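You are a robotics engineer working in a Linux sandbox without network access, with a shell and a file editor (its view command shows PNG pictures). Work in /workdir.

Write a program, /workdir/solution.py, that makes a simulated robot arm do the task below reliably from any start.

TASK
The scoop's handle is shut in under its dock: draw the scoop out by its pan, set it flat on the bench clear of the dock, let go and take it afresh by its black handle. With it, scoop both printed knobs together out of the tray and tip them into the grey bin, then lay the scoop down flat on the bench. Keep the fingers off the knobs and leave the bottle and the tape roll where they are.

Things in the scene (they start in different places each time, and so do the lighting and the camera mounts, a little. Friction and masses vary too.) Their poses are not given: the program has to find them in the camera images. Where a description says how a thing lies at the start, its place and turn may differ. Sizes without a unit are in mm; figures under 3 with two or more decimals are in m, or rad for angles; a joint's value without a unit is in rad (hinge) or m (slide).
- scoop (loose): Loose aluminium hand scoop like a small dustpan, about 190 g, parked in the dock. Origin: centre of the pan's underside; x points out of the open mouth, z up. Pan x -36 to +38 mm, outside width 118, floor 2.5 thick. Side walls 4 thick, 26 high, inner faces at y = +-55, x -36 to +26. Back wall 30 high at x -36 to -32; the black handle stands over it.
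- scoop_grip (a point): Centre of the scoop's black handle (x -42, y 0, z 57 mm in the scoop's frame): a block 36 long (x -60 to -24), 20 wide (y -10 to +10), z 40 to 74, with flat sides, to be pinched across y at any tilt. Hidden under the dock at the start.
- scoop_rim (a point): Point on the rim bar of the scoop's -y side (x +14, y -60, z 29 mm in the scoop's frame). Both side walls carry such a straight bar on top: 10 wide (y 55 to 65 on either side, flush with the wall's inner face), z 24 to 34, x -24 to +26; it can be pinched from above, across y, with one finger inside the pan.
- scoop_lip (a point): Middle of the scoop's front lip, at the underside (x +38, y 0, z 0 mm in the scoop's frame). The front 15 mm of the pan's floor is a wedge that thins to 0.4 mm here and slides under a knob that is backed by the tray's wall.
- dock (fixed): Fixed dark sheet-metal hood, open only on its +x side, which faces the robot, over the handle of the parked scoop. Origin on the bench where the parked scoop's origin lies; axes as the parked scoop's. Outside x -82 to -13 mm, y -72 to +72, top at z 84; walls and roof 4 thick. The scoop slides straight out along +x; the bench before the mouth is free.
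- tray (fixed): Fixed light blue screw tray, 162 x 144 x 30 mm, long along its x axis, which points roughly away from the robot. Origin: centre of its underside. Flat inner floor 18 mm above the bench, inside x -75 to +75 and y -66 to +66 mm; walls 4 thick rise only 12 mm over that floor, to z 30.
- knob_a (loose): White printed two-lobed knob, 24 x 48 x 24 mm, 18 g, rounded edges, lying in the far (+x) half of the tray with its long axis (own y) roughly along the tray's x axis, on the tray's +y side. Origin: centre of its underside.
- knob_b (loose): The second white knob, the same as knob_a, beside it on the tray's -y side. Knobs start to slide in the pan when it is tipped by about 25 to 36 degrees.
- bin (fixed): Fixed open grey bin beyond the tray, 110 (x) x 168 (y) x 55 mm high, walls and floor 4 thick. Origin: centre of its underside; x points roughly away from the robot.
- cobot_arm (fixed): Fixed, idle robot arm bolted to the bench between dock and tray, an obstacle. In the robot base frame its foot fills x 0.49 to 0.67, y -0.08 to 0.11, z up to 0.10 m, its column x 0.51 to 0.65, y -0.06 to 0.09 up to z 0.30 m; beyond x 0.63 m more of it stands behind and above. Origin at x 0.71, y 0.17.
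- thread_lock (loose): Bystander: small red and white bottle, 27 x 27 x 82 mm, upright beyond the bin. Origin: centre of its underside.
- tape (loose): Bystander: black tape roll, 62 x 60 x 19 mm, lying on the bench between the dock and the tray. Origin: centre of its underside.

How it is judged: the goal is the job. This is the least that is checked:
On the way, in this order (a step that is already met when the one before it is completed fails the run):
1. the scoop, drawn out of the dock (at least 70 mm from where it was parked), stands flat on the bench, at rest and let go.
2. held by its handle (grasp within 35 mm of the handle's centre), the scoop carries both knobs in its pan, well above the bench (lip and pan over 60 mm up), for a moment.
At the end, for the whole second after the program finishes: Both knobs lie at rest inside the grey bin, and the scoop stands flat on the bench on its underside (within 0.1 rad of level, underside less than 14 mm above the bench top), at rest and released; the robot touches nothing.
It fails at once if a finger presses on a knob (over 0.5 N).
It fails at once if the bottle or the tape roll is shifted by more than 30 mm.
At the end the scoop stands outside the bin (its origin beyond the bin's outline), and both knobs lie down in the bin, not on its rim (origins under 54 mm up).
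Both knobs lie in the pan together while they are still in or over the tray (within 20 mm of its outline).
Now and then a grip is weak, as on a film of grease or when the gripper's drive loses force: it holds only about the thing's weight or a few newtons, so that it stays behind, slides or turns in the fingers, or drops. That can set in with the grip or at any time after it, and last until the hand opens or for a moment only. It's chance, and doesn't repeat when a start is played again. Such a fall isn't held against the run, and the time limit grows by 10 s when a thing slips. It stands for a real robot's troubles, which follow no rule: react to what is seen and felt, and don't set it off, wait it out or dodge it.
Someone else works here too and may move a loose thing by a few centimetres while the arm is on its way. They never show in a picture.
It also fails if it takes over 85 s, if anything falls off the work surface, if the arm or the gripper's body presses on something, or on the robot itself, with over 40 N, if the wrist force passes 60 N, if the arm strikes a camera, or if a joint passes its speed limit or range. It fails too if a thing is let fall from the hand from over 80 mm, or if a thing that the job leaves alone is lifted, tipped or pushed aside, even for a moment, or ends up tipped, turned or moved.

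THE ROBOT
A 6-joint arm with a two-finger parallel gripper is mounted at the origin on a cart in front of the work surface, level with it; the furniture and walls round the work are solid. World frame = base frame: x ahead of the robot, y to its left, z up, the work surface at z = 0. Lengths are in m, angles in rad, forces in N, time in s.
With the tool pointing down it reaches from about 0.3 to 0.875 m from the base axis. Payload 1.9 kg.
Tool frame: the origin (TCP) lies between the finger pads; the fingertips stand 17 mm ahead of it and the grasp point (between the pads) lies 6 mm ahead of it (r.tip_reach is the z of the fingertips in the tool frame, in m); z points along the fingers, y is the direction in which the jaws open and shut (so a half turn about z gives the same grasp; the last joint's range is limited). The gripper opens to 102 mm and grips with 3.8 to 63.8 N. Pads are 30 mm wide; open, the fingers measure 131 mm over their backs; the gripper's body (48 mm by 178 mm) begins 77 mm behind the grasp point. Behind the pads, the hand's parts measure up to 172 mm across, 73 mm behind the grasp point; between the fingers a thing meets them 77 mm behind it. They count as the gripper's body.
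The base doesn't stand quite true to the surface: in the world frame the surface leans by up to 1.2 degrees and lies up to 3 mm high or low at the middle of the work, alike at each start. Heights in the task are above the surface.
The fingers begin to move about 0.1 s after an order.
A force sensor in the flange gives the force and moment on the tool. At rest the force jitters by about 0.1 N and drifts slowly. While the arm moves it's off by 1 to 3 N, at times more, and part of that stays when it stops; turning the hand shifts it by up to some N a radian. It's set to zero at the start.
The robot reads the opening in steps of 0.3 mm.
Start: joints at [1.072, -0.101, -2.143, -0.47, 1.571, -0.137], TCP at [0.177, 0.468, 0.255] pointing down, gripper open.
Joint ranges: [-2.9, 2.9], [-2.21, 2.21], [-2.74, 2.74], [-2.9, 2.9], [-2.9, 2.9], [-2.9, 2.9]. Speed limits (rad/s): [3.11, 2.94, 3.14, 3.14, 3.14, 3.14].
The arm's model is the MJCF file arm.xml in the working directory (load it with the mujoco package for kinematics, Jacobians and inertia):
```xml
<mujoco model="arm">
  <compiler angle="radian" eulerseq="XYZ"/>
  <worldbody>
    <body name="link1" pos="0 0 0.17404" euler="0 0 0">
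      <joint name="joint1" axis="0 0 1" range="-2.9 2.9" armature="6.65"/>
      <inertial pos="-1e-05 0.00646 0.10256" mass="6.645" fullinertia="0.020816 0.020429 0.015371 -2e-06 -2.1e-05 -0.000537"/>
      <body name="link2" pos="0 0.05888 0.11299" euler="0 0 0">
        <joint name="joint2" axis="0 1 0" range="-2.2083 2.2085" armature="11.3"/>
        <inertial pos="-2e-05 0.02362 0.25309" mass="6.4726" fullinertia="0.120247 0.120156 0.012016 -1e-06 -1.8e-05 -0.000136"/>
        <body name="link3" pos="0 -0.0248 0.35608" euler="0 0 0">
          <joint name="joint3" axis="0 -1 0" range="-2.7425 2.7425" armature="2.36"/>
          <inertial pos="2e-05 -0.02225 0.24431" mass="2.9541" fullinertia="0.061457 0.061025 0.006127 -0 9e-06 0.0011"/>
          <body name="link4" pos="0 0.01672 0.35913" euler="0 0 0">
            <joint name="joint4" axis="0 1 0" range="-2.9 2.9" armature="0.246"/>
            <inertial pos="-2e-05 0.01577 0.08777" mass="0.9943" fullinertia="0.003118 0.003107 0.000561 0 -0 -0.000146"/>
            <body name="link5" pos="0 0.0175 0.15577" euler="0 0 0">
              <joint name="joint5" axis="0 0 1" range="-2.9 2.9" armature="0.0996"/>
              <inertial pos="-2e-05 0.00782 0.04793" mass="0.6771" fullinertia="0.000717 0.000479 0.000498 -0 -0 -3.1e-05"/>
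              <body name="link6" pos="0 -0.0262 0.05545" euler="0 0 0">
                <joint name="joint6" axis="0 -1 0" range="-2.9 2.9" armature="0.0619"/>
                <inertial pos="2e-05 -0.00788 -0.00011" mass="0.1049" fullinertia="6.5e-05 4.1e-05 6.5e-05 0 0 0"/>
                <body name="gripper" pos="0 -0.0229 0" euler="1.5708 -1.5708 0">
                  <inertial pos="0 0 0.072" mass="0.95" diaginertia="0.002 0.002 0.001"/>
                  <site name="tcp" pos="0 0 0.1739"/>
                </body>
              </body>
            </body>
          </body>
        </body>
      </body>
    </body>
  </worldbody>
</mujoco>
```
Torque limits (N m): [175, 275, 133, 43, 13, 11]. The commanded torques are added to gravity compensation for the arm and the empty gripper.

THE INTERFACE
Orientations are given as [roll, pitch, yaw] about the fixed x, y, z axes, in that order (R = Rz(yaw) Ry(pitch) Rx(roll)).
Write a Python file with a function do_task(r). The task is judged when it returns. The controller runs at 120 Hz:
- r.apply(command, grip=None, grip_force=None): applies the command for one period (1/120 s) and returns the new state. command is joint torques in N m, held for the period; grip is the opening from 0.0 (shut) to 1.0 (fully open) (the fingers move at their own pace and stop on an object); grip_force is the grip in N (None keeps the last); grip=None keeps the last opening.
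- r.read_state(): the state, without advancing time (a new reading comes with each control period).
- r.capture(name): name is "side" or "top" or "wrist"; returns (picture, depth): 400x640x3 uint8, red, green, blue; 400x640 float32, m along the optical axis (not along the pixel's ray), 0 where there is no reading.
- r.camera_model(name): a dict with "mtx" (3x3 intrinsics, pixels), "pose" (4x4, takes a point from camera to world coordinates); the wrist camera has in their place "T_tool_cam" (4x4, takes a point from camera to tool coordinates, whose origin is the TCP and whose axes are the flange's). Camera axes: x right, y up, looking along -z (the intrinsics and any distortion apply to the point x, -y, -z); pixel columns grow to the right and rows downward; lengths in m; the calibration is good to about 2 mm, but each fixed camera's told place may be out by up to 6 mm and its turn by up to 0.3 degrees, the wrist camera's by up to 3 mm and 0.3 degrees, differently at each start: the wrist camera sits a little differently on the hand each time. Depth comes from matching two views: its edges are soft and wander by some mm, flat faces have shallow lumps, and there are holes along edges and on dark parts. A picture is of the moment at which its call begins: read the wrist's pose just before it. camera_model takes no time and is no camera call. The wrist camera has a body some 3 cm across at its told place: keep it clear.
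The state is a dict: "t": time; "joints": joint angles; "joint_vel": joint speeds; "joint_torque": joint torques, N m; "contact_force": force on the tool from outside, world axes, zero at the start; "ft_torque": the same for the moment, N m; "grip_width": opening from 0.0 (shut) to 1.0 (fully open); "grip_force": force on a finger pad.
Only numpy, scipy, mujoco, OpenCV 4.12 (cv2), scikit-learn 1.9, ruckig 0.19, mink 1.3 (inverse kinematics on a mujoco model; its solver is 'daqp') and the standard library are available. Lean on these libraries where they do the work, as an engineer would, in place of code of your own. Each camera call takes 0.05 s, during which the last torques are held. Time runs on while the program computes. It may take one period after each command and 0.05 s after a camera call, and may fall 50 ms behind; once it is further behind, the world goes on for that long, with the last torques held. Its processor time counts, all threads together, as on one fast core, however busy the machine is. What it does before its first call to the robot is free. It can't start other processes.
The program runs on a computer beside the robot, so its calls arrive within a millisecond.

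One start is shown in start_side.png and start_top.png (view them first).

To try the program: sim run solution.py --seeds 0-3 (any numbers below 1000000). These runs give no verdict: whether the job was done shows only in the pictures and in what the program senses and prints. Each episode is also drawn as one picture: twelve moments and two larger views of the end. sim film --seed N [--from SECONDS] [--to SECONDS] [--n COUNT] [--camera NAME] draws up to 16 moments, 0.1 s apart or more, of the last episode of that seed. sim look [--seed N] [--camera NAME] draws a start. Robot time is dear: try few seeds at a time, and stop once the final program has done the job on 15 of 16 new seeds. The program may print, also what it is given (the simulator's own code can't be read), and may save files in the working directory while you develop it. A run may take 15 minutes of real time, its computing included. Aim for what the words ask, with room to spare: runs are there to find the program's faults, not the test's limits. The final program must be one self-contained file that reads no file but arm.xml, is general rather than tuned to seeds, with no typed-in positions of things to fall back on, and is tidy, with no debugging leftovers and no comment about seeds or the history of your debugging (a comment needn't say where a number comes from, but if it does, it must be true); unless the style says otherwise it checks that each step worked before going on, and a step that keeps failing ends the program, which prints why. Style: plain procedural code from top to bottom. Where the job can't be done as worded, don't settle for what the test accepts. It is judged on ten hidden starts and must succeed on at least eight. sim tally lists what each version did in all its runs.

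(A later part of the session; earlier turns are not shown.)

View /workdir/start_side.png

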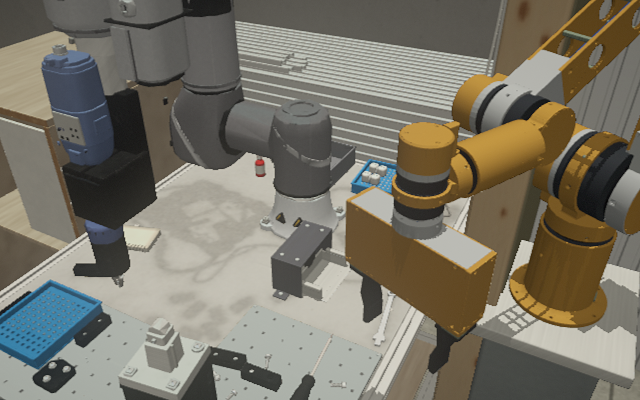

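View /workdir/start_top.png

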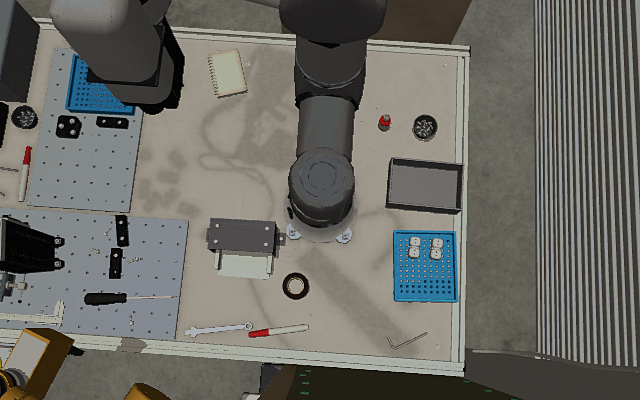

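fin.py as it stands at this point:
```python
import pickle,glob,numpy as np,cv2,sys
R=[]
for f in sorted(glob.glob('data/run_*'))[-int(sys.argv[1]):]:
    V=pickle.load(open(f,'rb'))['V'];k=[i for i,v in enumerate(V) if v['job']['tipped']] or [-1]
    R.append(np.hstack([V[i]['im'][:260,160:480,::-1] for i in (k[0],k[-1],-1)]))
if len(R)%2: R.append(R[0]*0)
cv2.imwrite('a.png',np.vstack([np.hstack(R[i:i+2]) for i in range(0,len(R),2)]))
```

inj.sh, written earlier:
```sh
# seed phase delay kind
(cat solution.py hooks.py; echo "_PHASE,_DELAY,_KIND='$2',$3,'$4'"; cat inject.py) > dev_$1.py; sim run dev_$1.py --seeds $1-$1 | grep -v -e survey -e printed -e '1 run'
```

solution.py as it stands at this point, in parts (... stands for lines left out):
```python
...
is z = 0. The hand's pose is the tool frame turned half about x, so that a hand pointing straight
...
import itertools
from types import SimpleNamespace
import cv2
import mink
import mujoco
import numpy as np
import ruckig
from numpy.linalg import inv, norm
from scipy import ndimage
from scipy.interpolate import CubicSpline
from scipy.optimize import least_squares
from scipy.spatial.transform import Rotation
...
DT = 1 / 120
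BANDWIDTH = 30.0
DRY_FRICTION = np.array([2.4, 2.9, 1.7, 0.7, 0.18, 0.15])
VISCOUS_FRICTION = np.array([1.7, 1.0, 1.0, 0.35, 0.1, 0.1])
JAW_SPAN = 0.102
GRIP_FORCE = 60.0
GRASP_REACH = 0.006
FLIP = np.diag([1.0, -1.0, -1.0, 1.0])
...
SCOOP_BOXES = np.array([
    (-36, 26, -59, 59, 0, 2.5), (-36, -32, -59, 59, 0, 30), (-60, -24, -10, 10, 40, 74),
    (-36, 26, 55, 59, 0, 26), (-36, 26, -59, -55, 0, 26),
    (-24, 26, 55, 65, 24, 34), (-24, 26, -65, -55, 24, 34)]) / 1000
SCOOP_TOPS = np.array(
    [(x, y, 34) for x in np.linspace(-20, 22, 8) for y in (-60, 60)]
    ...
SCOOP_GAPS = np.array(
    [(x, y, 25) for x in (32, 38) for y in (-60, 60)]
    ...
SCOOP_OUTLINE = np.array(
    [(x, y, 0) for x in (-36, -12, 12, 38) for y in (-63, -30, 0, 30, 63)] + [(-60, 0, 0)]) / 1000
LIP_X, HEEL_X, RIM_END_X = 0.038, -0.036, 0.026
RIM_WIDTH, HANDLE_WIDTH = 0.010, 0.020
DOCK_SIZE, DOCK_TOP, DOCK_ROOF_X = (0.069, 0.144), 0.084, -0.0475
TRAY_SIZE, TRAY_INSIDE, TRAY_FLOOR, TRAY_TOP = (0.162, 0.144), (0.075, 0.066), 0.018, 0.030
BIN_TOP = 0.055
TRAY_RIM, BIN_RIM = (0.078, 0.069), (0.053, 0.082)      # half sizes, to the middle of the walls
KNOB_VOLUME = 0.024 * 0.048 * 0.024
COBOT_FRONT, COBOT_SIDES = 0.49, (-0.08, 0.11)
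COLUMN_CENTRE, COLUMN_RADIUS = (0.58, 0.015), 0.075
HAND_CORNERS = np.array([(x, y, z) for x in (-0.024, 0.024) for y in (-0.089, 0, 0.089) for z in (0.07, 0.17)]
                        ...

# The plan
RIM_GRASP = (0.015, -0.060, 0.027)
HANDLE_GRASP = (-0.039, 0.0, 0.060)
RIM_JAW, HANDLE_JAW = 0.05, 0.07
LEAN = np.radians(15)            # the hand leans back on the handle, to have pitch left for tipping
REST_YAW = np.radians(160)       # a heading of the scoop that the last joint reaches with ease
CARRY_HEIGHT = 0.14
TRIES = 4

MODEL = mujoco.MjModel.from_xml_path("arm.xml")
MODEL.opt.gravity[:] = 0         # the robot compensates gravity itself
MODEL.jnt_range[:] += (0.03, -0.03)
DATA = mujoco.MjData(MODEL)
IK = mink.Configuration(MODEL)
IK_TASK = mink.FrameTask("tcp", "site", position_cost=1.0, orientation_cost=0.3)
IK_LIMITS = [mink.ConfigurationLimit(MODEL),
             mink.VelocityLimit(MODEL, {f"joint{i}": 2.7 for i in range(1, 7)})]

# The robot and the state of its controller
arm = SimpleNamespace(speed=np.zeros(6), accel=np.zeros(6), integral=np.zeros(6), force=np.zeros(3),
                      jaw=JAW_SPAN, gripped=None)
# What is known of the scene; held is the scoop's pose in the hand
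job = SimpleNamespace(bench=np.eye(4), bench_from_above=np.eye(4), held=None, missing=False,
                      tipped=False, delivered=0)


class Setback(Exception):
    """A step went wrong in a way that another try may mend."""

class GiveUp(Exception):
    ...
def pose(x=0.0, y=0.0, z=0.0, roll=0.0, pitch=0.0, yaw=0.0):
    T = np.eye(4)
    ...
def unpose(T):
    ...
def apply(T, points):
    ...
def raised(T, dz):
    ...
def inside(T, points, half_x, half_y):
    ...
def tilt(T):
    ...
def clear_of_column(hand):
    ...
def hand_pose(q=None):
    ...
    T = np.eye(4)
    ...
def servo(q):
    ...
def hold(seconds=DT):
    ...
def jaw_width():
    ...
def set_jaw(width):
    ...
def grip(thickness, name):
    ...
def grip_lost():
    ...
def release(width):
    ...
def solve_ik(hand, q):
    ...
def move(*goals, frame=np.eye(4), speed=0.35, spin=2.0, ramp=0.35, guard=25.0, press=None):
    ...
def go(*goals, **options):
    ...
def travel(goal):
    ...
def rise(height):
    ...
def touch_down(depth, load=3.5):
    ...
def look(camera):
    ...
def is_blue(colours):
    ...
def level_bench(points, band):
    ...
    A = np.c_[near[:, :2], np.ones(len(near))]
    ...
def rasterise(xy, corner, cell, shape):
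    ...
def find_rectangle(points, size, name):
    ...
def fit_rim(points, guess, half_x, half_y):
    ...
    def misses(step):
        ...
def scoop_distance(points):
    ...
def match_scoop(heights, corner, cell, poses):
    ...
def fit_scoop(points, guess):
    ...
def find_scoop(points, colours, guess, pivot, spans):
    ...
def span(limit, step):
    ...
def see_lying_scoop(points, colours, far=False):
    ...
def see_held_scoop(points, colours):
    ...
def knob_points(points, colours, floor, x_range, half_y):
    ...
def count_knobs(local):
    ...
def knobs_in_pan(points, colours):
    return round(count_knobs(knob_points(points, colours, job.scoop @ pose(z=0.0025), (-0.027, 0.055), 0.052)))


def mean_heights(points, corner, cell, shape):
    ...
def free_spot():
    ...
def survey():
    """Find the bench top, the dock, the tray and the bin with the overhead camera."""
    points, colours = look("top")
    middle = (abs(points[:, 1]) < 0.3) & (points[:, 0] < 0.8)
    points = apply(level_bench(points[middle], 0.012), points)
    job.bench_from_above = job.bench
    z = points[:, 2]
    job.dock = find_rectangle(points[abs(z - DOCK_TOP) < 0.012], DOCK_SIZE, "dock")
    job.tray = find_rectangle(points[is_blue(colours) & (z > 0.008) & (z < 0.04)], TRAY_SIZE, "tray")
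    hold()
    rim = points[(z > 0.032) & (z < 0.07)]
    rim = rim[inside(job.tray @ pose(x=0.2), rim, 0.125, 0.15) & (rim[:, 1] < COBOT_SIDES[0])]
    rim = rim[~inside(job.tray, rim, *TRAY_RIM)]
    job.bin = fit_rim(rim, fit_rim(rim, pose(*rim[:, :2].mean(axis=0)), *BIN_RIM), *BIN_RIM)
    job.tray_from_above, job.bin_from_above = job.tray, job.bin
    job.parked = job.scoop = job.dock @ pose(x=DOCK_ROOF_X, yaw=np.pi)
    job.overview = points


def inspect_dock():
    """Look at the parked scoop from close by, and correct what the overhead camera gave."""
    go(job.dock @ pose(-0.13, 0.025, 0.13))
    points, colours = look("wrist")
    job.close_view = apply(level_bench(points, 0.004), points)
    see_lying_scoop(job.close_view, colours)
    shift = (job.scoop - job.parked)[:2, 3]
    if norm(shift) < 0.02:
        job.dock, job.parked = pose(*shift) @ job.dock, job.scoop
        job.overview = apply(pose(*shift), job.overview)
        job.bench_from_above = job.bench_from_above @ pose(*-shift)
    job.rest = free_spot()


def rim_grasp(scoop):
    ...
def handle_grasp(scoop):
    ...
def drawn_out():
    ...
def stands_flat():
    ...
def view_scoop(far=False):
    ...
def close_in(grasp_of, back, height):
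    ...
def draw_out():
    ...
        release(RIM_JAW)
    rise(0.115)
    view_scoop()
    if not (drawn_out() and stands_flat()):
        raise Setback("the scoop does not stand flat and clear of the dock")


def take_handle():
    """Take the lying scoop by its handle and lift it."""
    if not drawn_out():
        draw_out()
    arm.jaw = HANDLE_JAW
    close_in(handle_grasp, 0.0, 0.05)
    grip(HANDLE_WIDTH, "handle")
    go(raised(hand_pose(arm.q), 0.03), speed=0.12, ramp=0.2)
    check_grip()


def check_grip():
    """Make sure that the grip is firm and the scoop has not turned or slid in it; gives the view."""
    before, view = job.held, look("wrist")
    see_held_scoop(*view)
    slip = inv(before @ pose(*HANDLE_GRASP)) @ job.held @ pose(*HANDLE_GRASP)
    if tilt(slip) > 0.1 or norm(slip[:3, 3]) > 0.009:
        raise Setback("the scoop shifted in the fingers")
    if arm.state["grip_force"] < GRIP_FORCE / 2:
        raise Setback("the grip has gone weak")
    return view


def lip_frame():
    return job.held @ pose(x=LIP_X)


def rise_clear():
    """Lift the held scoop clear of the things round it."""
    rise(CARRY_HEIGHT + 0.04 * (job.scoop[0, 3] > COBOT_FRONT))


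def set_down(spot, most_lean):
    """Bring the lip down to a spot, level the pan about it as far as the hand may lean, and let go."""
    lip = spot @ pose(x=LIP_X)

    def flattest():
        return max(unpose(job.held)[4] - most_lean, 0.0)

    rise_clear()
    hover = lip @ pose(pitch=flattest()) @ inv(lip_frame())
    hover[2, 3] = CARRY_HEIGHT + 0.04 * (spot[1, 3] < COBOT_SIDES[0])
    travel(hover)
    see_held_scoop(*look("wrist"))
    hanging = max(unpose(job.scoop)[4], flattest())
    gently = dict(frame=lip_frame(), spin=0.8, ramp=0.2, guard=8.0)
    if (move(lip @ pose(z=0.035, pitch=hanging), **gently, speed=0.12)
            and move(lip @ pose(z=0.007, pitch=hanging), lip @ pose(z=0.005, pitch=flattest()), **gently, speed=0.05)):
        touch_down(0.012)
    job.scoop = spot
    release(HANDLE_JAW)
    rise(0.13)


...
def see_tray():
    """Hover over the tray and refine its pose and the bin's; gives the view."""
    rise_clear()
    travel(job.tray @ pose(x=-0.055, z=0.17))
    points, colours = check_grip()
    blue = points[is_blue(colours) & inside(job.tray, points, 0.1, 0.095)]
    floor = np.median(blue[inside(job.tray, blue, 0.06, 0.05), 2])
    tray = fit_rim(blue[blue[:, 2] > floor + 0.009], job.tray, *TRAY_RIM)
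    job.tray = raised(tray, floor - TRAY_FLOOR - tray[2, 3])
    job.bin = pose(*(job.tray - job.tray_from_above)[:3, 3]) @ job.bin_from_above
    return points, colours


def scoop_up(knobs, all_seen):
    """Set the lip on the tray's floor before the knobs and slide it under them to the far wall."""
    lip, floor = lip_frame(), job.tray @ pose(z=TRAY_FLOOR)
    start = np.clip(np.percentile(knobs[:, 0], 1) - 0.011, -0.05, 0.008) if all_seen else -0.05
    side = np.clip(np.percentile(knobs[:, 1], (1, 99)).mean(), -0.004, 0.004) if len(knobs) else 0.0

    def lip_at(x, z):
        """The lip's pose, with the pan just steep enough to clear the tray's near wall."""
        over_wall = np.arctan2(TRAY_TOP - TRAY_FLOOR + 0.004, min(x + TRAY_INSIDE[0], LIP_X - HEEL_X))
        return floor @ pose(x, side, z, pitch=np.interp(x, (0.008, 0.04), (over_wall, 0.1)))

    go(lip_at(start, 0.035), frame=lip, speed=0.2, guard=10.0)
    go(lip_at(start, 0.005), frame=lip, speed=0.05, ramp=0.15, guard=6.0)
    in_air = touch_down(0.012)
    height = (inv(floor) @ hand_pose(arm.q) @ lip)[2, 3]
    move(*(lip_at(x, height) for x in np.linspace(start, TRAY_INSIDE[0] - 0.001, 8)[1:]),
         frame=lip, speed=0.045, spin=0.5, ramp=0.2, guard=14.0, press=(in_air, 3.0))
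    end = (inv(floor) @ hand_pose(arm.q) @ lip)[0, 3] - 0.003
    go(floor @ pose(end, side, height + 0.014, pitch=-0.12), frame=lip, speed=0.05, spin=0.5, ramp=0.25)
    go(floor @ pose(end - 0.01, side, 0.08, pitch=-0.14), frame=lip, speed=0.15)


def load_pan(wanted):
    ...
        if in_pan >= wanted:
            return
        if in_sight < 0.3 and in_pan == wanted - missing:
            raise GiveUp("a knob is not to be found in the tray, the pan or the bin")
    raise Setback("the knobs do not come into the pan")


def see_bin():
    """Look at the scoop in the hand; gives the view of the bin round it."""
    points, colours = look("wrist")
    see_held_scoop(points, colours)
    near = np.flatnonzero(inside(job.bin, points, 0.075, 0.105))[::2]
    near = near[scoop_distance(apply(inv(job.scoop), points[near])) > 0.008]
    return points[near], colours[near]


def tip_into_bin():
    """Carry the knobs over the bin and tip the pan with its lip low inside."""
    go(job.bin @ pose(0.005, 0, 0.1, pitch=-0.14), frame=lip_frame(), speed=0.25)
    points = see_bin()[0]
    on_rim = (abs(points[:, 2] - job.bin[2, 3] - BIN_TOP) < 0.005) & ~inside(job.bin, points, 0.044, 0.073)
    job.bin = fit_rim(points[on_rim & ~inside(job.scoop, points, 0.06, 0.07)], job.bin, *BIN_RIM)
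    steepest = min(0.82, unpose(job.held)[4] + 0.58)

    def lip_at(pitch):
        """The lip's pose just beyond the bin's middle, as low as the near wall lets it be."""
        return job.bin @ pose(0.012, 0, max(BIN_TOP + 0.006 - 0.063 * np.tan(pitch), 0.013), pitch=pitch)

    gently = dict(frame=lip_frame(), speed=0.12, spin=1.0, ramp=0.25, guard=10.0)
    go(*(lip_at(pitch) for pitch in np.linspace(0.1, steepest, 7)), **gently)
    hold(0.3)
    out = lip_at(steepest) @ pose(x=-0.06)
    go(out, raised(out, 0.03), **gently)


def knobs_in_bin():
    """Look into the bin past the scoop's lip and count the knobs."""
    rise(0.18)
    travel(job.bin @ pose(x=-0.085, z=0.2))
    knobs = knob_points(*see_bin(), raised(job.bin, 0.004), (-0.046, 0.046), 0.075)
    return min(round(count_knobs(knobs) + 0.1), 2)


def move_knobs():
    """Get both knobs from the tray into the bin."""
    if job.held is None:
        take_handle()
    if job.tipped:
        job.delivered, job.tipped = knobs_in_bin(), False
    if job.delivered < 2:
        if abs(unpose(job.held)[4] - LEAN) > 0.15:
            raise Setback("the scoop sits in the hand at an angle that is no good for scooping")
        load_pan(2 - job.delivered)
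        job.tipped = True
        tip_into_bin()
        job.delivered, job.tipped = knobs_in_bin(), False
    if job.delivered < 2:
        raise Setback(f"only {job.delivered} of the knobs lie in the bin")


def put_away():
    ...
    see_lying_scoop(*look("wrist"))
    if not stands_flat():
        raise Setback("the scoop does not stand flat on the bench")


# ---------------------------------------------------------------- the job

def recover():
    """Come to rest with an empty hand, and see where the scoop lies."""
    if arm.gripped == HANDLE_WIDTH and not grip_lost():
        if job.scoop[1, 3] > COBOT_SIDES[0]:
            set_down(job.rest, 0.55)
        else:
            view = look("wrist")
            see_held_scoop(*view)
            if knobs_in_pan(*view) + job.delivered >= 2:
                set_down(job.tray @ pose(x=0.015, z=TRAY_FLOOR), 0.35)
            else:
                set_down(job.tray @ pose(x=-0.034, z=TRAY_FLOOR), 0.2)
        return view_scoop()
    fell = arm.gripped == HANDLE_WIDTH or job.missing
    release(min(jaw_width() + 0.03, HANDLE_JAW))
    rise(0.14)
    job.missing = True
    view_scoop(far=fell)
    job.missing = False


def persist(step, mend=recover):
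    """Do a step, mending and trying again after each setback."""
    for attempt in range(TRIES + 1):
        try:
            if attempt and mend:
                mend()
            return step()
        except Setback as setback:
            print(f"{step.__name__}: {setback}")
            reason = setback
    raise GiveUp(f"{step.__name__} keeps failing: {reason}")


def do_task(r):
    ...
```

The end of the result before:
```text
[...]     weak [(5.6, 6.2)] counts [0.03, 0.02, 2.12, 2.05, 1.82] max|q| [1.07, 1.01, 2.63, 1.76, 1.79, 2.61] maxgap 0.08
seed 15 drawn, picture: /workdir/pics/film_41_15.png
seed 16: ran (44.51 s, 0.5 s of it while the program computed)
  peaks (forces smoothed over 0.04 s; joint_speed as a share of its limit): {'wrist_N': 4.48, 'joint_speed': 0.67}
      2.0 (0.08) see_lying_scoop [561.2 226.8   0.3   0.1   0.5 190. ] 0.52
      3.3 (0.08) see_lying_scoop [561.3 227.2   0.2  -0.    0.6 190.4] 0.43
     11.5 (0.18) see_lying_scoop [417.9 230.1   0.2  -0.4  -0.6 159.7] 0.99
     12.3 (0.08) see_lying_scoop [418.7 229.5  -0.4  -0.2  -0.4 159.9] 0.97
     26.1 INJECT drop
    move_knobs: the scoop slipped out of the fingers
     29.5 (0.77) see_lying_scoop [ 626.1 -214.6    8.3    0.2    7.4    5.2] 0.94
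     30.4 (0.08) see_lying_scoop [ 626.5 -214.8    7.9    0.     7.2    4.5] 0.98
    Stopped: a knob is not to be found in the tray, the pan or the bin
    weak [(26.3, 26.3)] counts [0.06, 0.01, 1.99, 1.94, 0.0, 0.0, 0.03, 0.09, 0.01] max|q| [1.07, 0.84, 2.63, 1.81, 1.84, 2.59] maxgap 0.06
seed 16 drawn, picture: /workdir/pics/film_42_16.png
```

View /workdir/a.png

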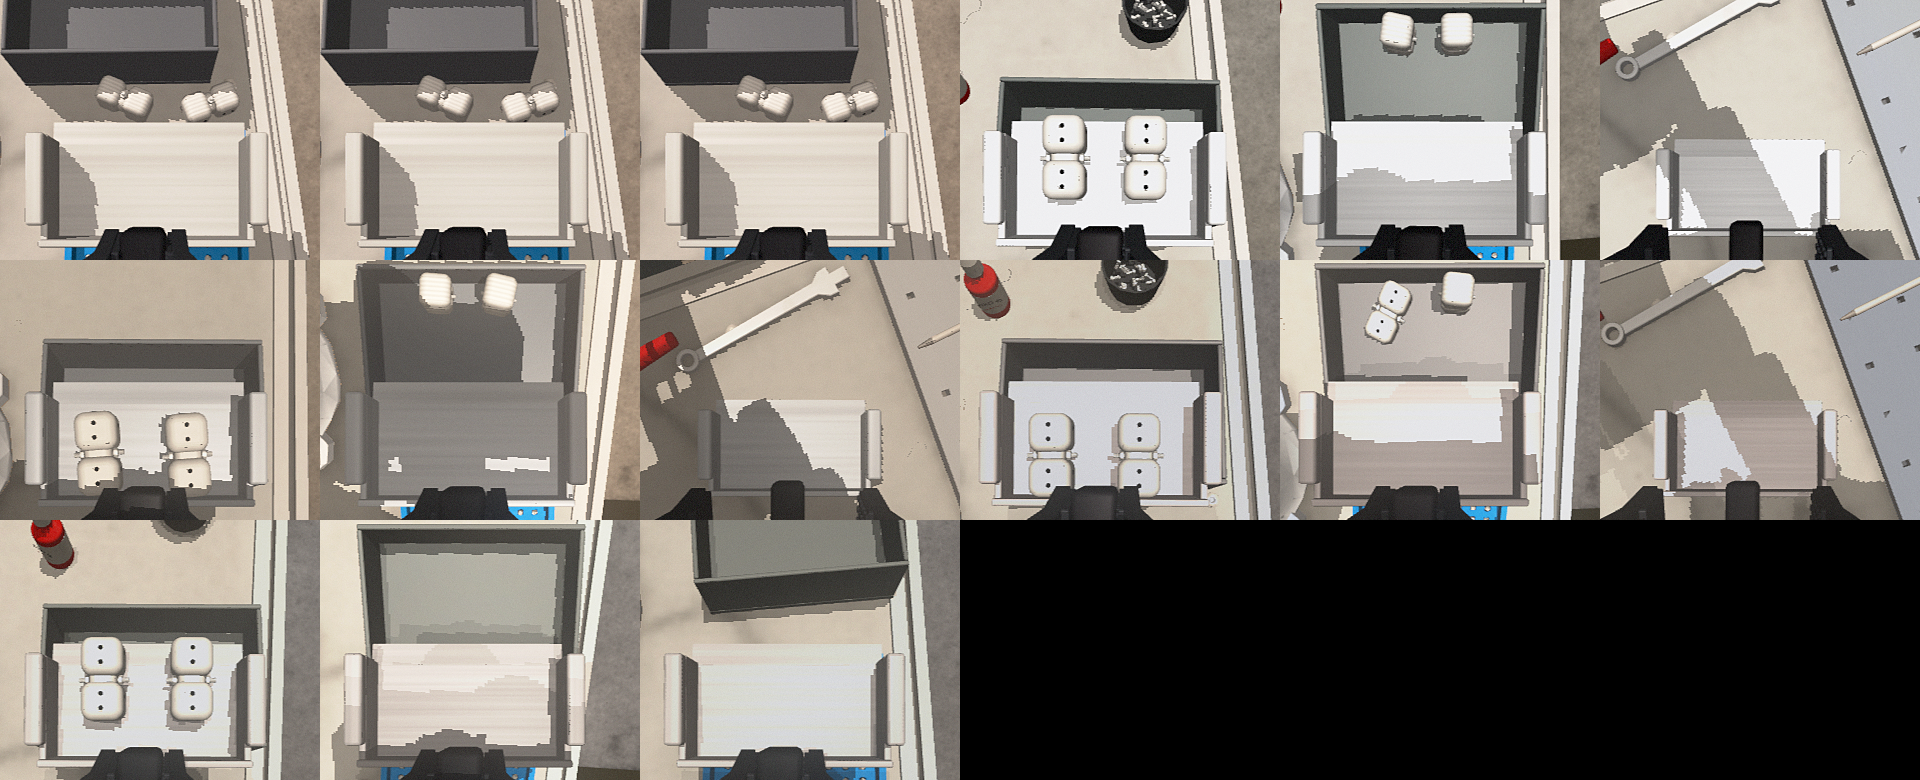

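```bash
cd /workdir; sim film --seed 11 --from 22 --to 29 --n 16 --camera wrist; sim film --seed 16 --from 25.9 --to 35 --n 16 --camera wrist; sim film --seed 14 --from 19.5 --to 22.5 --n 8 --camera wrist
```

```text
picture: /workdir/pics/part_3_11.png
picture: /workdir/pics/part_4_16.png
picture: /workdir/pics/part_5_14.png
```

View /workdir/pics/part_3_11.png

View /workdir/pics/part_4_16.png

View /workdir/pics/part_5_14.png

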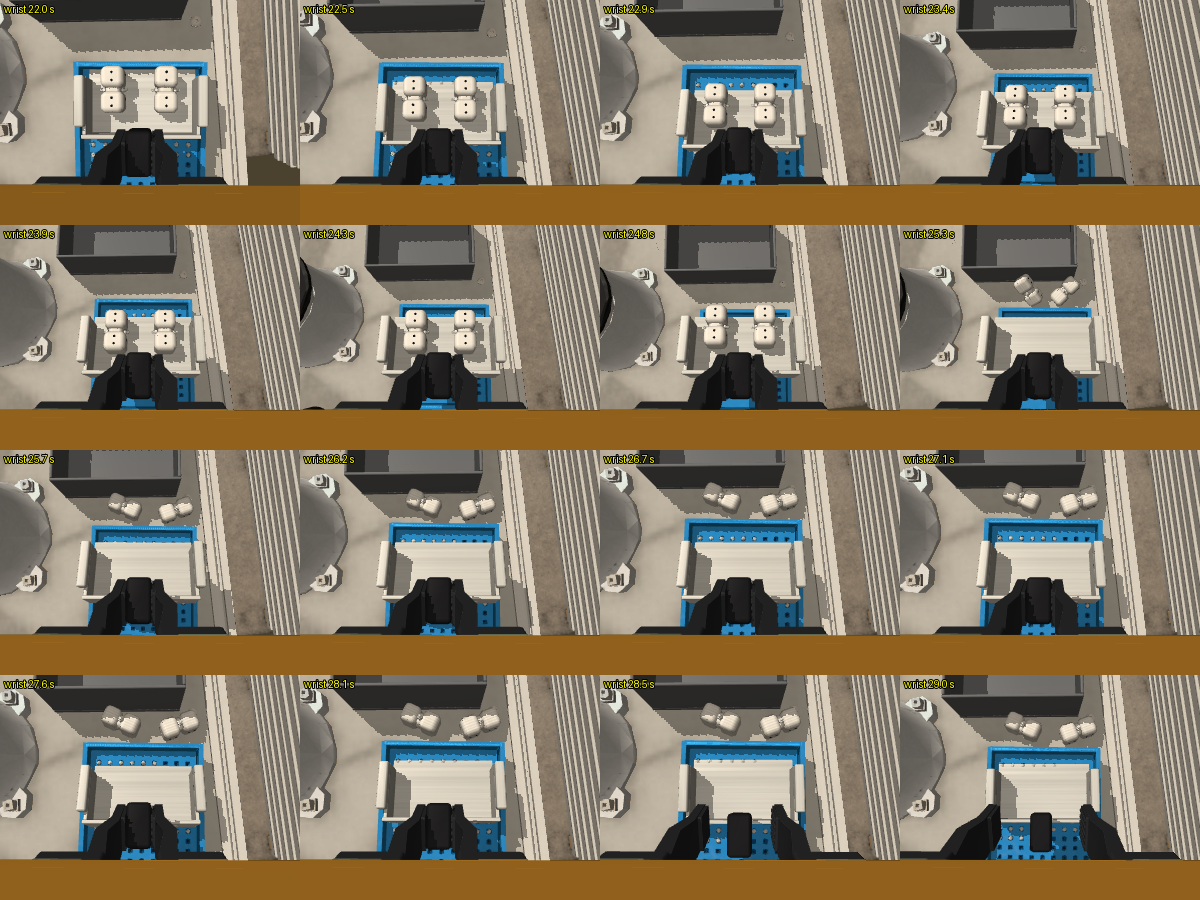

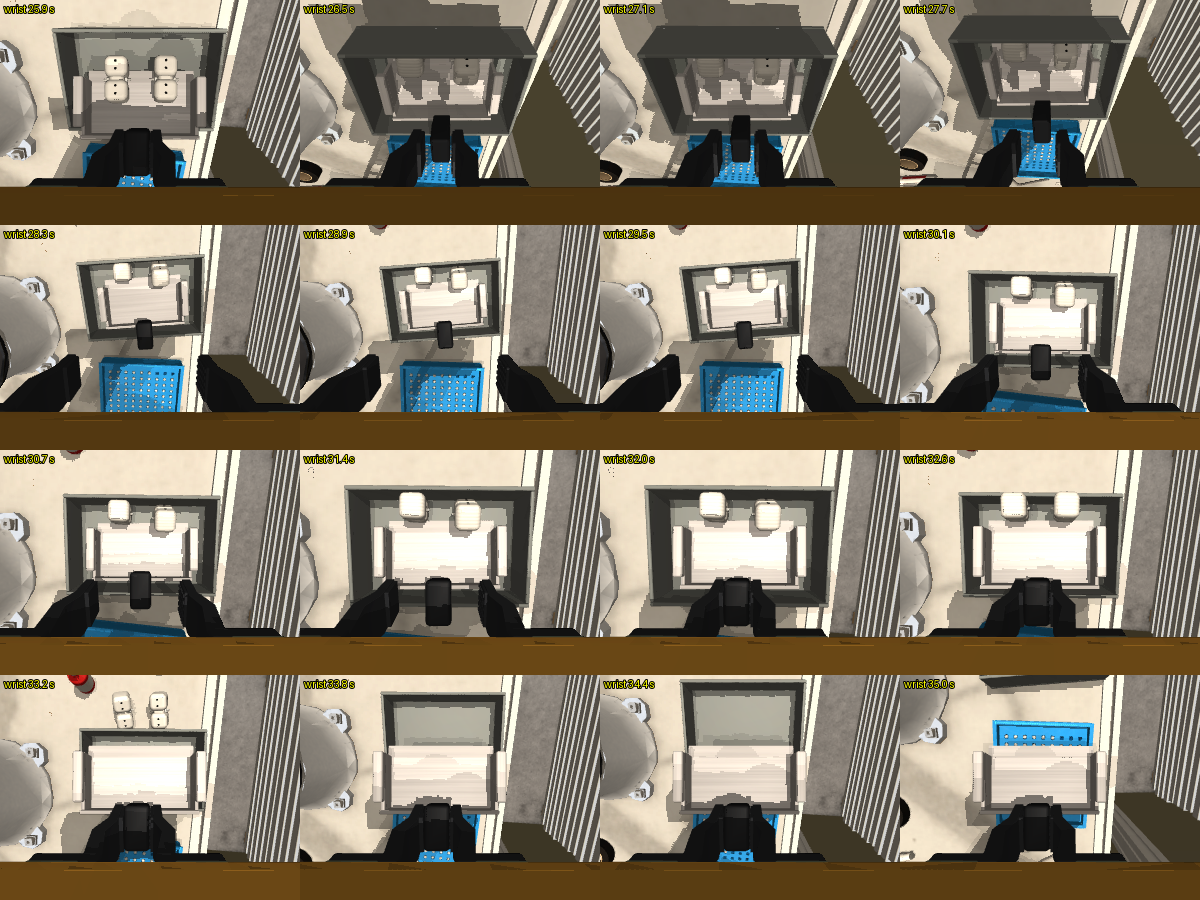

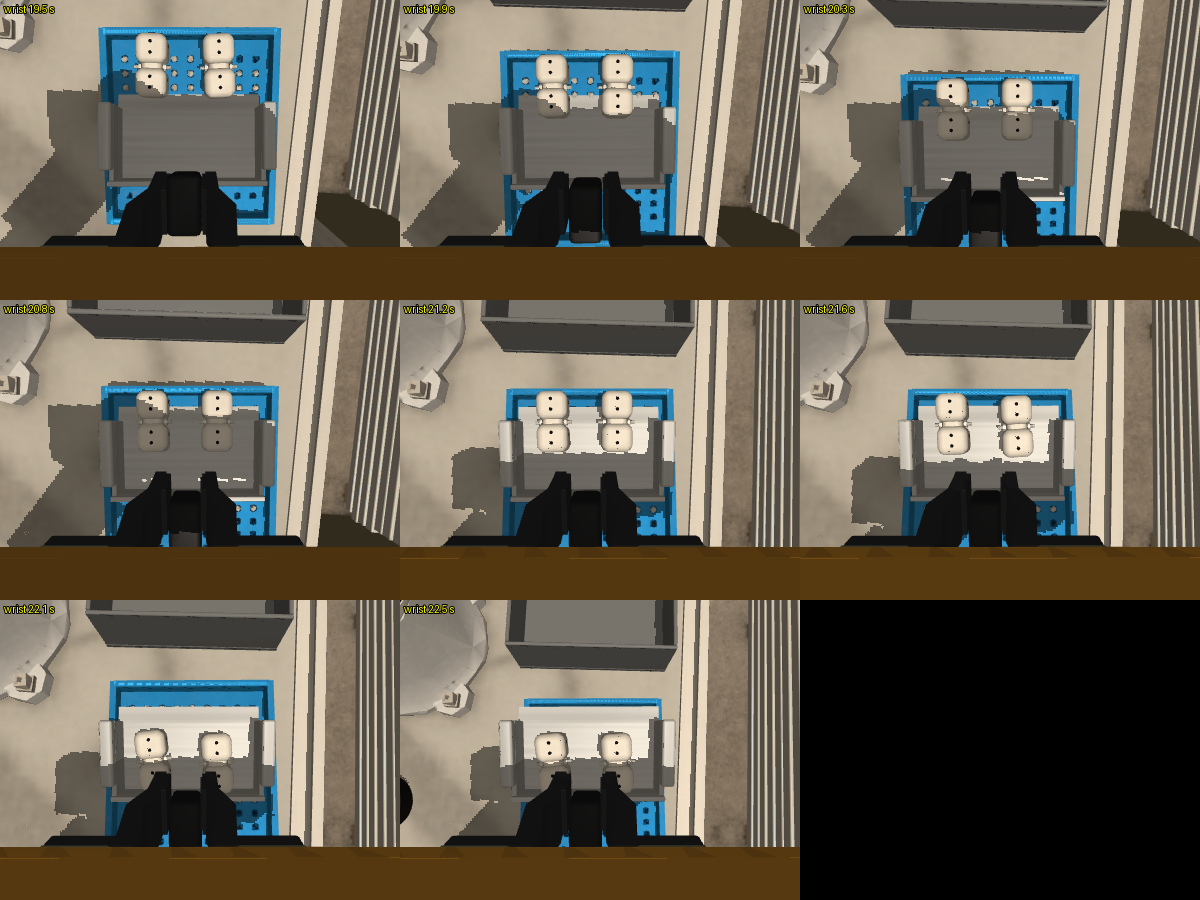

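```bash
cd /workdir; cat ed.py - > e1.py <<'E'
cut('def take_handle','def lip_frame','''def take_handle():
    """Take the lying scoop by its handle."""
    if not drawn_out():
        draw_out()
    arm.jaw = HANDLE_JAW
    close_in(handle_grasp, 0.0, 0.05)
    grip(HANDLE_WIDTH, "handle")
    check_grip()


def lift_off():
    """Lift the scoop a little and see that the grip bears it; out of the bin it is drawn nose down."""
    if inside(job.bin, job.scoop[:3, 3], *BIN_RIM):
        lip = unpose(job.scoop @ pose(x=LIP_X))
        lip[2:5] = lip[2] + 0.003, 0.0, max(lip[4], steepest_pitch())
        tip_and_withdraw(pose(*lip))
    else:
        go(raised(hand_pose(arm.q), 0.03), speed=0.12, ramp=0.2)
        check_grip()


def check_grip(view=None):
    """Make sure that the grip is firm and the scoop has not turned or slid in it; gives the view."""
    before, view = job.held, view or look("wrist")
    see_held_scoop(*view)
    slip = inv(before @ pose(*HANDLE_GRASP)) @ job.held @ pose(*HANDLE_GRASP)
    if tilt(slip) > 0.07 or norm(slip[:3, 3]) > 0.008:
        raise Setback("the scoop shifted in the fingers")
    if arm.state["grip_force"] < GRIP_FORCE / 2:
        raise Setback("the grip has gone weak")
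    return view


''')
rep('''def rise_clear():''','''def steepest_pitch():
    """How far the pan is tipped: well past the knobs' sliding angle, if the arm's reach allows."""
    return min(0.82, unpose(job.held)[4] + 0.58)


def tip_and_withdraw(*lip_poses):
    """Tip the pan through the poses, then draw it back along its own floor and up."""
    gently = dict(frame=lip_frame(), speed=0.12, spin=1.0, ramp=0.25, guard=10.0)
    go(*lip_poses, **gently)
    hold(0.3)
    out = lip_poses[-1] @ pose(x=-0.06)
    go(out, raised(out, 0.03), **gently)


def rise_clear():''')
rep('''    rise_clear()
    hover = lip @ pose(pitch=flattest()) @ inv(lip_frame())
    hover[2, 3] = CARRY_HEIGHT + 0.04 * (spot[1, 3] < COBOT_SIDES[0])
    travel(hover)
    see_held_scoop(*look("wrist"))
''','''    hover = lip @ pose(pitch=flattest()) @ inv(lip_frame())
    hover[2, 3] = CARRY_HEIGHT + 0.04 * (spot[1, 3] < COBOT_SIDES[0])
    if norm((hover - hand_pose())[:2, 3]) > 0.045:
        rise_clear()
        travel(hover)
    see_held_scoop(*look("wrist"))
''')
rep('''    points, colours = check_grip()
    blue''','''    points, colours = look("wrist")
    blue''')
rep('''job.bin_from_above
    return points, colours
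''','''job.bin_from_above
    return check_grip((points, colours))
''')
cut('def scoop_up','def see_bin','''def lip_in_tray():
    """The lip's x, y and height over the tray's floor."""
    return (inv(raised(job.tray, TRAY_FLOOR)) @ job.scoop @ pose(x=LIP_X))[:3, 3]


def on_tray_floor():
    """Whether the lip is down in the tray, facing the far wall."""
    x, y, z = lip_in_tray()
    square = abs(unpose(inv(job.tray) @ job.scoop)[5]) < 0.15
    return square and -0.055 < x < TRAY_INSIDE[0] + 0.003 and abs(y) < 0.01 and z < 0.008


def scooping_pose(x, y, z):
    """The lip's pose in the tray, with the pan just steep enough to clear the near wall."""
    over_wall = np.arctan2(TRAY_TOP - TRAY_FLOOR + 0.004, min(x + TRAY_INSIDE[0], LIP_X - HEEL_X))
    return job.tray @ pose(x, y, TRAY_FLOOR + z, pitch=np.interp(x, (0.008, 0.04), (over_wall, 0.1)))


def enter_tray(knobs, all_seen):
    """Bring the lip down before the knobs, or near the tray's near end if some are hidden."""
    x = np.clip(np.percentile(knobs[:, 0], 1) - 0.011, -0.05, 0.008) if all_seen else -0.05
    y = np.clip(np.percentile(knobs[:, 1], (1, 99)).mean(), -0.004, 0.004) if len(knobs) else 0.0
    go(scooping_pose(x, y, 0.035), frame=lip_frame(), speed=0.2, guard=10.0)
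    go(scooping_pose(x, y, 0.005), frame=lip_frame(), speed=0.05, ramp=0.15, guard=6.0)


def scoop_up():
    """Slide the lip along the tray's floor under the knobs to the far wall, and lift; gives the
    number of knobs in the pan."""
    in_air = touch_down(0.012)
    start, y, z = lip_in_tray()
    move(*(scooping_pose(x, y, z) for x in np.linspace(start, TRAY_INSIDE[0] - 0.001, 8)[1:]),
         frame=lip_frame(), speed=0.045, spin=0.5, ramp=0.2, guard=14.0, press=(in_air, 3.0))
    check_grip()
    floor = job.tray @ pose(lip_in_tray()[0] - 0.003, y, TRAY_FLOOR + z)
    go(floor @ pose(z=0.014, pitch=-0.12), frame=lip_frame(), speed=0.05, spin=0.5, ramp=0.25, guard=15.0)
    check_grip()
    go(floor @ pose(x=-0.015, z=0.08, pitch=-0.14), frame=lip_frame(), speed=0.15)
    return knobs_in_pan(*check_grip())


def load_pan(wanted):
    """Scoop until the knobs that are not yet in the bin lie in the pan together."""
    if on_tray_floor():
        x, y, _ = lip_in_tray()
        go(scooping_pose(min(x, 0.07), np.clip(y, -0.004, 0.004), 0.003), frame=lip_frame(), speed=0.03, spin=0.5)
        if scoop_up() >= wanted:
            return
    for _ in range(3):
        view = see_tray()
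        in_pan = knobs_in_pan(*view)
        knobs = knob_points(*view, raised(job.tray, TRAY_FLOOR), (-TRAY_INSIDE[0], TRAY_INSIDE[0]), TRAY_INSIDE[1])
        in_sight = count_knobs(knobs)
        enter_tray(knobs, in_sight > max(wanted - in_pan - 0.15, 0.3))
        loaded = scoop_up()
        if loaded >= wanted:
            return
        if in_sight < 0.3 and loaded == in_pan:
            raise GiveUp("a knob is not to be found in the tray, the pan or the bin")
    raise Setback("the knobs do not come into the pan")


''')
cut('''    steepest = min(0.82, unpose(job.held)[4] + 0.58)

''','def knobs_in_bin','''    pitches = np.linspace(0.1, steepest_pitch(), 7)
    heights = np.maximum(BIN_TOP + 0.006 - (TIPPING_X + BIN_RIM[0] - 0.002) * np.tan(pitches), 0.013)
    tip_and_withdraw(*(job.bin @ pose(TIPPING_X, 0, z, pitch=pitch) for z, pitch in zip(heights, pitches)))


''')
rep('with its lip low inside.','with its lip as low as the near wall allows.')
rep('CARRY_HEIGHT = 0.14\n','CARRY_HEIGHT = 0.14\nTIPPING_X = 0.012                # the lip\'s place in the bin while tipping\n')
rep('''        take_handle()
    if job.tipped:''','''        take_handle()
        if job.tipped or not on_tray_floor():
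            lift_off()
    if job.tipped:''')
rep('''        take_handle()
    if job.scoop[1, 3]''','''        take_handle()
        lift_off()
    if job.scoop[1, 3]''')
rep('(-0.027, 0.055)','(-0.029, 0.048)')
cut('def recover','def persist','''def set_down_nearby():
    """Stand the scoop where it can be taken afresh; in the tray, so that spilt knobs stay inside."""
    view = look("wrist")
    see_held_scoop(*view)
    if job.scoop[1, 3] > COBOT_SIDES[0]:
        set_down(job.rest, 0.55)
    elif on_tray_floor():
        release(HANDLE_JAW)
        rise(0.13)
    elif knobs_in_pan(*view) + job.delivered >= 2:
        set_down(job.tray @ pose(x=-0.005, z=TRAY_FLOOR), 0.42)
    else:
        set_down(job.tray @ pose(x=-0.034, z=TRAY_FLOOR), 0.2)


def recover():
    """Come to rest with an empty hand, and see where the scoop lies."""
    if arm.gripped == HANDLE_WIDTH and not grip_lost():
        set_down_nearby()
    else:
        job.fallen = job.fallen or arm.gripped == HANDLE_WIDTH
        release(min(jaw_width() + 0.03, HANDLE_JAW))
        rise(0.14)
    far, job.fallen = job.fallen, True
    view_scoop(far)
    job.fallen = False


''')
rep('missing=False','fallen=False')
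open('solution.py','w').write(s)
E
python3 e1.py
bash inj.sh 11 scoop_up 1.5 weak; bash inj.sh 17 scoop_up 4.1 weak;  bash inj.sh 16 tip_into_bin 2.4 drop; bash inj.sh 18 scoop_up 4.3 drop; bash inj.sh 19 tip_into_bin 0.2 weak; bash inj.sh 20 draw_out 3.3 drop; python3 fin.py 6
```

View /workdir/a.png

```text
seed 11: ran (44.23 s, 0.05 s of it while the program computed)
  peaks (forces smoothed over 0.04 s; joint_speed as a share of its limit): {'wrist_N': 8.75, 'joint_speed': 0.81}
      2.1 (0.08) see_lying_scoop [590.2 242.8   0.2  -0.    0.2 183.3] 0.58
      3.2 (0.08) see_lying_scoop [589.3 242.9   0.4   0.   -0.1 183.6] 0.48
     11.6 (0.08) see_lying_scoop [418.5 221.7  -0.1  -0.6   0.  159.9] 1.0
     12.4 (0.08) see_lying_scoop [419.1 221.3  -0.6  -0.4  -0.2 159.9] 0.92
     20.7 INJECT weak
    move_knobs: the grip has gone weak
     23.9 (0.08) see_lying_scoop [ 528.  -208.9   15.9   -0.1   -0.2   -5.7] 0.95
     24.7 (0.08) see_lying_scoop [ 527.9 -208.8   15.4    0.    -0.2   -5.9] 0.88
     42.7 (0.08) see_lying_scoop [413.4 224.1  -0.5  -0.6  -0.1 159.4] 0.97
    Done: both knobs are in the bin and the scoop stands on the bench.
    weak [(20.7, 22.1)] counts [0.03, 2.06, 2.04, 1.9] max|q| [1.07, 0.99, 2.64, 1.8, 1.79, 2.6] maxgap 0.06
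seed 11 drawn, picture: /workdir/pics/film_43_11.png
seed 17: stopped at 53.08 s: the program stopped with an error, or used up its computing time (53.08 s, 0.11 s of it while the program computed)
  peaks (forces smoothed over 0.04 s; joint_speed as a share of its limit): {'wrist_N': 3.89, 'joint_speed': 0.83}
    Traceback (most recent call last):
      File "/workdir/dev_17.py", line 949, in do_task
        _pk.dump(dict(L=L,V=_V),open('data/run_%d.pkl'%_tm.time_ns(),'wb'))
        ~~~~~~~~^^^^^^^^^^^^^^^^^^^^^^^^^^^^^^^^^^^^^^^^^^^^^^^^^^^^^^^^^^^
    OSError: [Errno 27] File too large
      2.0 (0.08) see_lying_scoop [555.4 226.7   0.3   0.    0.1 173.7] 0.58
      3.2 (0.08) see_lying_scoop [555.3 227.1   0.2  -0.1   0.1 173.6] 0.46
     11.3 (0.08) see_lying_scoop [411.3 212.9   0.1  -0.5  -0.6 160.1] 0.99
     12.1 (0.08) see_lying_scoop [413.3 211.8   0.5  -0.3  -0.3 159.9] 0.92
     23.0 INJECT weak
     24.0 held [ 22.7   0.8 -74.3  -0.3  15.1  -0.6] -> [ -2.3   1.  -78.   -0.5  33.3  -0.8] 0.8
    move_knobs: the scoop shifted in the fingers
     29.3 (0.08) see_lying_scoop [ 482.8 -206.    16.8    0.    -0.3    0.3] 0.93
     30.1 (0.08) see_lying_scoop [ 481.6 -205.9   17.2    0.    -0.1    0.1] 0.9
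    move_knobs: the grip has gone weak
     33.9 (0.08) see_lying_scoop [ 483.1 -205.1   16.9    0.1   -0.2    0. ] 0.93
     34.7 (0.08) see_lying_scoop [ 481.9 -204.9   17.2    0.    -0.2   -0.7] 0.9
     52.9 (0.08) see_lying_scoop [414.7 213.3   0.5  -0.3  -0.4 159.6] 0.97
    Done: both knobs are in the bin and the scoop stands on the bench.
    weak [(23.0, 27.4), (31.8, 32.1)] counts [0.03, 2.03, 2.01, 1.99, 1.6] max|q| [1.07, 0.86, 2.63, 1.85, 1.85, 2.62] maxgap 0.07
seed 17 drawn, picture: /workdir/pics/film_44_17.png
seed 16: ran (44.15 s, 0.05 s of it while the program computed)
  peaks (forces smoothed over 0.04 s; joint_speed as a share of its limit): {'wrist_N': 4.21, 'joint_speed': 0.75}
      2.0 (0.08) see_lying_scoop [561.2 226.8   0.3   0.1   0.5 190. ] 0.52
      3.2 (0.08) see_lying_scoop [561.2 227.1   0.   -0.    0.2 190.2] 0.43
     11.5 (0.08) see_lying_scoop [417.3 230.    0.3  -0.5  -0.9 159.9] 0.99
     12.3 (0.08) see_lying_scoop [418.9 229.3  -0.4  -0.2  -0.2 160.1] 0.94
     26.4 INJECT drop
    move_knobs: the scoop slipped out of the fingers
     29.7 (0.72) see_lying_scoop [ 627.4 -214.7    8.3    0.2    7.3    4.3] 0.9
     30.6 (0.08) see_lying_scoop [ 627.7 -215.     7.8    0.3    7.1    4.4] 0.97
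     42.6 (0.08) see_lying_scoop [414.9 232.5  -0.3  -0.4  -0.3 160.9] 0.99
    Done: both knobs are in the bin and the scoop stands on the bench.
    weak [(5.2, 8.2), (26.6, 26.6)] counts [0.0, 1.96, 2.08, 1.7] max|q| [1.07, 0.91, 2.63, 1.78, 1.84, 2.59] maxgap 0.06
seed 16 drawn, picture: /workdir/pics/film_45_16.png
seed 18: ran (45.45 s, 0.15 s of it while the program computed)
  peaks (forces smoothed over 0.04 s; joint_speed as a share of its limit): {'wrist_N': 4.88, 'joint_speed': 0.86}
      2.0 (0.08) see_lying_scoop [530.7 212.3   0.    0.    0.  186.6] 0.58
      3.2 (0.08) see_lying_scoop [530.6 212.5   0.2  -0.1   0.7 186.9] 0.49
     11.0 (0.08) see_lying_scoop [419.  227.7   0.4  -0.   -0.3 159.9] 0.97
     11.8 (0.08) see_lying_scoop [419.6 227.7  -0.3   0.   -0.3 159.7] 0.97
     22.9 INJECT drop
    move_knobs: the scoop slipped out of the fingers
     25.3 (0.67) see_lying_scoop [ 476.8 -228.5   17.9   -0.    -0.3   -0.5] 0.94
     26.2 (0.08) see_lying_scoop [ 475.4 -228.6   17.4    0.2   -0.3   -1. ] 0.89
     44.0 (0.08) see_lying_scoop [418.4 223.5  -0.4   0.1  -0.1 160.1] 0.97
    Done: both knobs are in the bin and the scoop stands on the bench.
    weak [(42.5, 42.6)] counts [0.03, 2.07, 1.98, 1.78] max|q| [1.07, 0.92, 2.64, 1.82, 1.83, 2.6] maxgap 0.06
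seed 18 drawn, picture: /workdir/pics/film_46_18.png
seed 19: ran (37.23 s, 0.05 s of it while the program computed)
  peaks (forces smoothed over 0.04 s; joint_speed as a share of its limit): {'wrist_N': 5.3, 'joint_speed': 0.68}
      2.0 (0.08) see_lying_scoop [549.1 232.9   0.2  -0.    0.3 178.5] 0.55
      3.1 (0.08) see_lying_scoop [548.7 233.2   0.1   0.   -0.  178.9] 0.45
     11.4 (0.08) see_lying_scoop [380.6 210.2   0.6   0.   -0.6 159.8] 0.97
     12.2 (0.08) see_lying_scoop [380.8 210.    0.5   0.   -0.5 159.9] 0.97
     24.2 INJECT weak
     25.3 held [ 21.6   1.8 -74.   -0.2  14.8  -0.8] -> [  2.5   2.3 -78.   -0.2  29.7  -0.6] 0.8
     35.7 (0.08) see_lying_scoop [379.1 212.5   0.4   0.2  -0.8 160.4] 0.76
    Done: both knobs are in the bin and the scoop stands on the bench.
    weak [(24.3, 34.4)] counts [0.01, 2.1, 2.05, 1.88] max|q| [1.07, 0.65, 2.66, 1.87, 1.84, 2.7] maxgap 0.06
seed 19 drawn, picture: /workdir/pics/film_47_19.png
seed 20: ran (37.95 s, 0.15 s of it while the program computed)
  peaks (forces smoothed over 0.04 s; joint_speed as a share of its limit): {'wrist_N': 5.53, 'joint_speed': 0.7}
      2.3 (0.08) see_lying_scoop [649.5 187.3   0.3   0.1   0.4 168.5] 0.55
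      3.2 (0.08) see_lying_scoop [649.  187.7   0.2   0.   -0.2 169.4] 0.46
      5.6 INJECT drop
     11.9 (0.08) see_lying_scoop [430.1 172.1  -0.1   0.1   0.2 159.8] 0.99
     12.8 (0.08) see_lying_scoop [430.6 171.6  -0.2   0.2   0.1 160.3] 0.97
     36.5 (0.08) see_lying_scoop [415.9 179.   -0.2   0.    0.1 159.4] 0.94
    Done: both knobs are in the bin and the scoop stands on the bench.
    weak [] counts [0.0, 2.03, 2.06, 1.79] max|q| [1.07, 0.79, 2.68, 1.85, 1.85, 2.69] maxgap 0.06
seed 20 drawn, picture: /workdir/pics/film_48_20.png
Traceback (most recent call last):
  File "/workdir/fin.py", line 4, in <module>
    V=pickle.load(open(f,'rb'))['V'];k=[i for i,v in enumerate(V) if v['job']['tipped']] or [-1]
      ~~~~~~~~~~~^^^^^^^^^^^^^^
_pickle.UnpicklingError: pickle data was truncated
```

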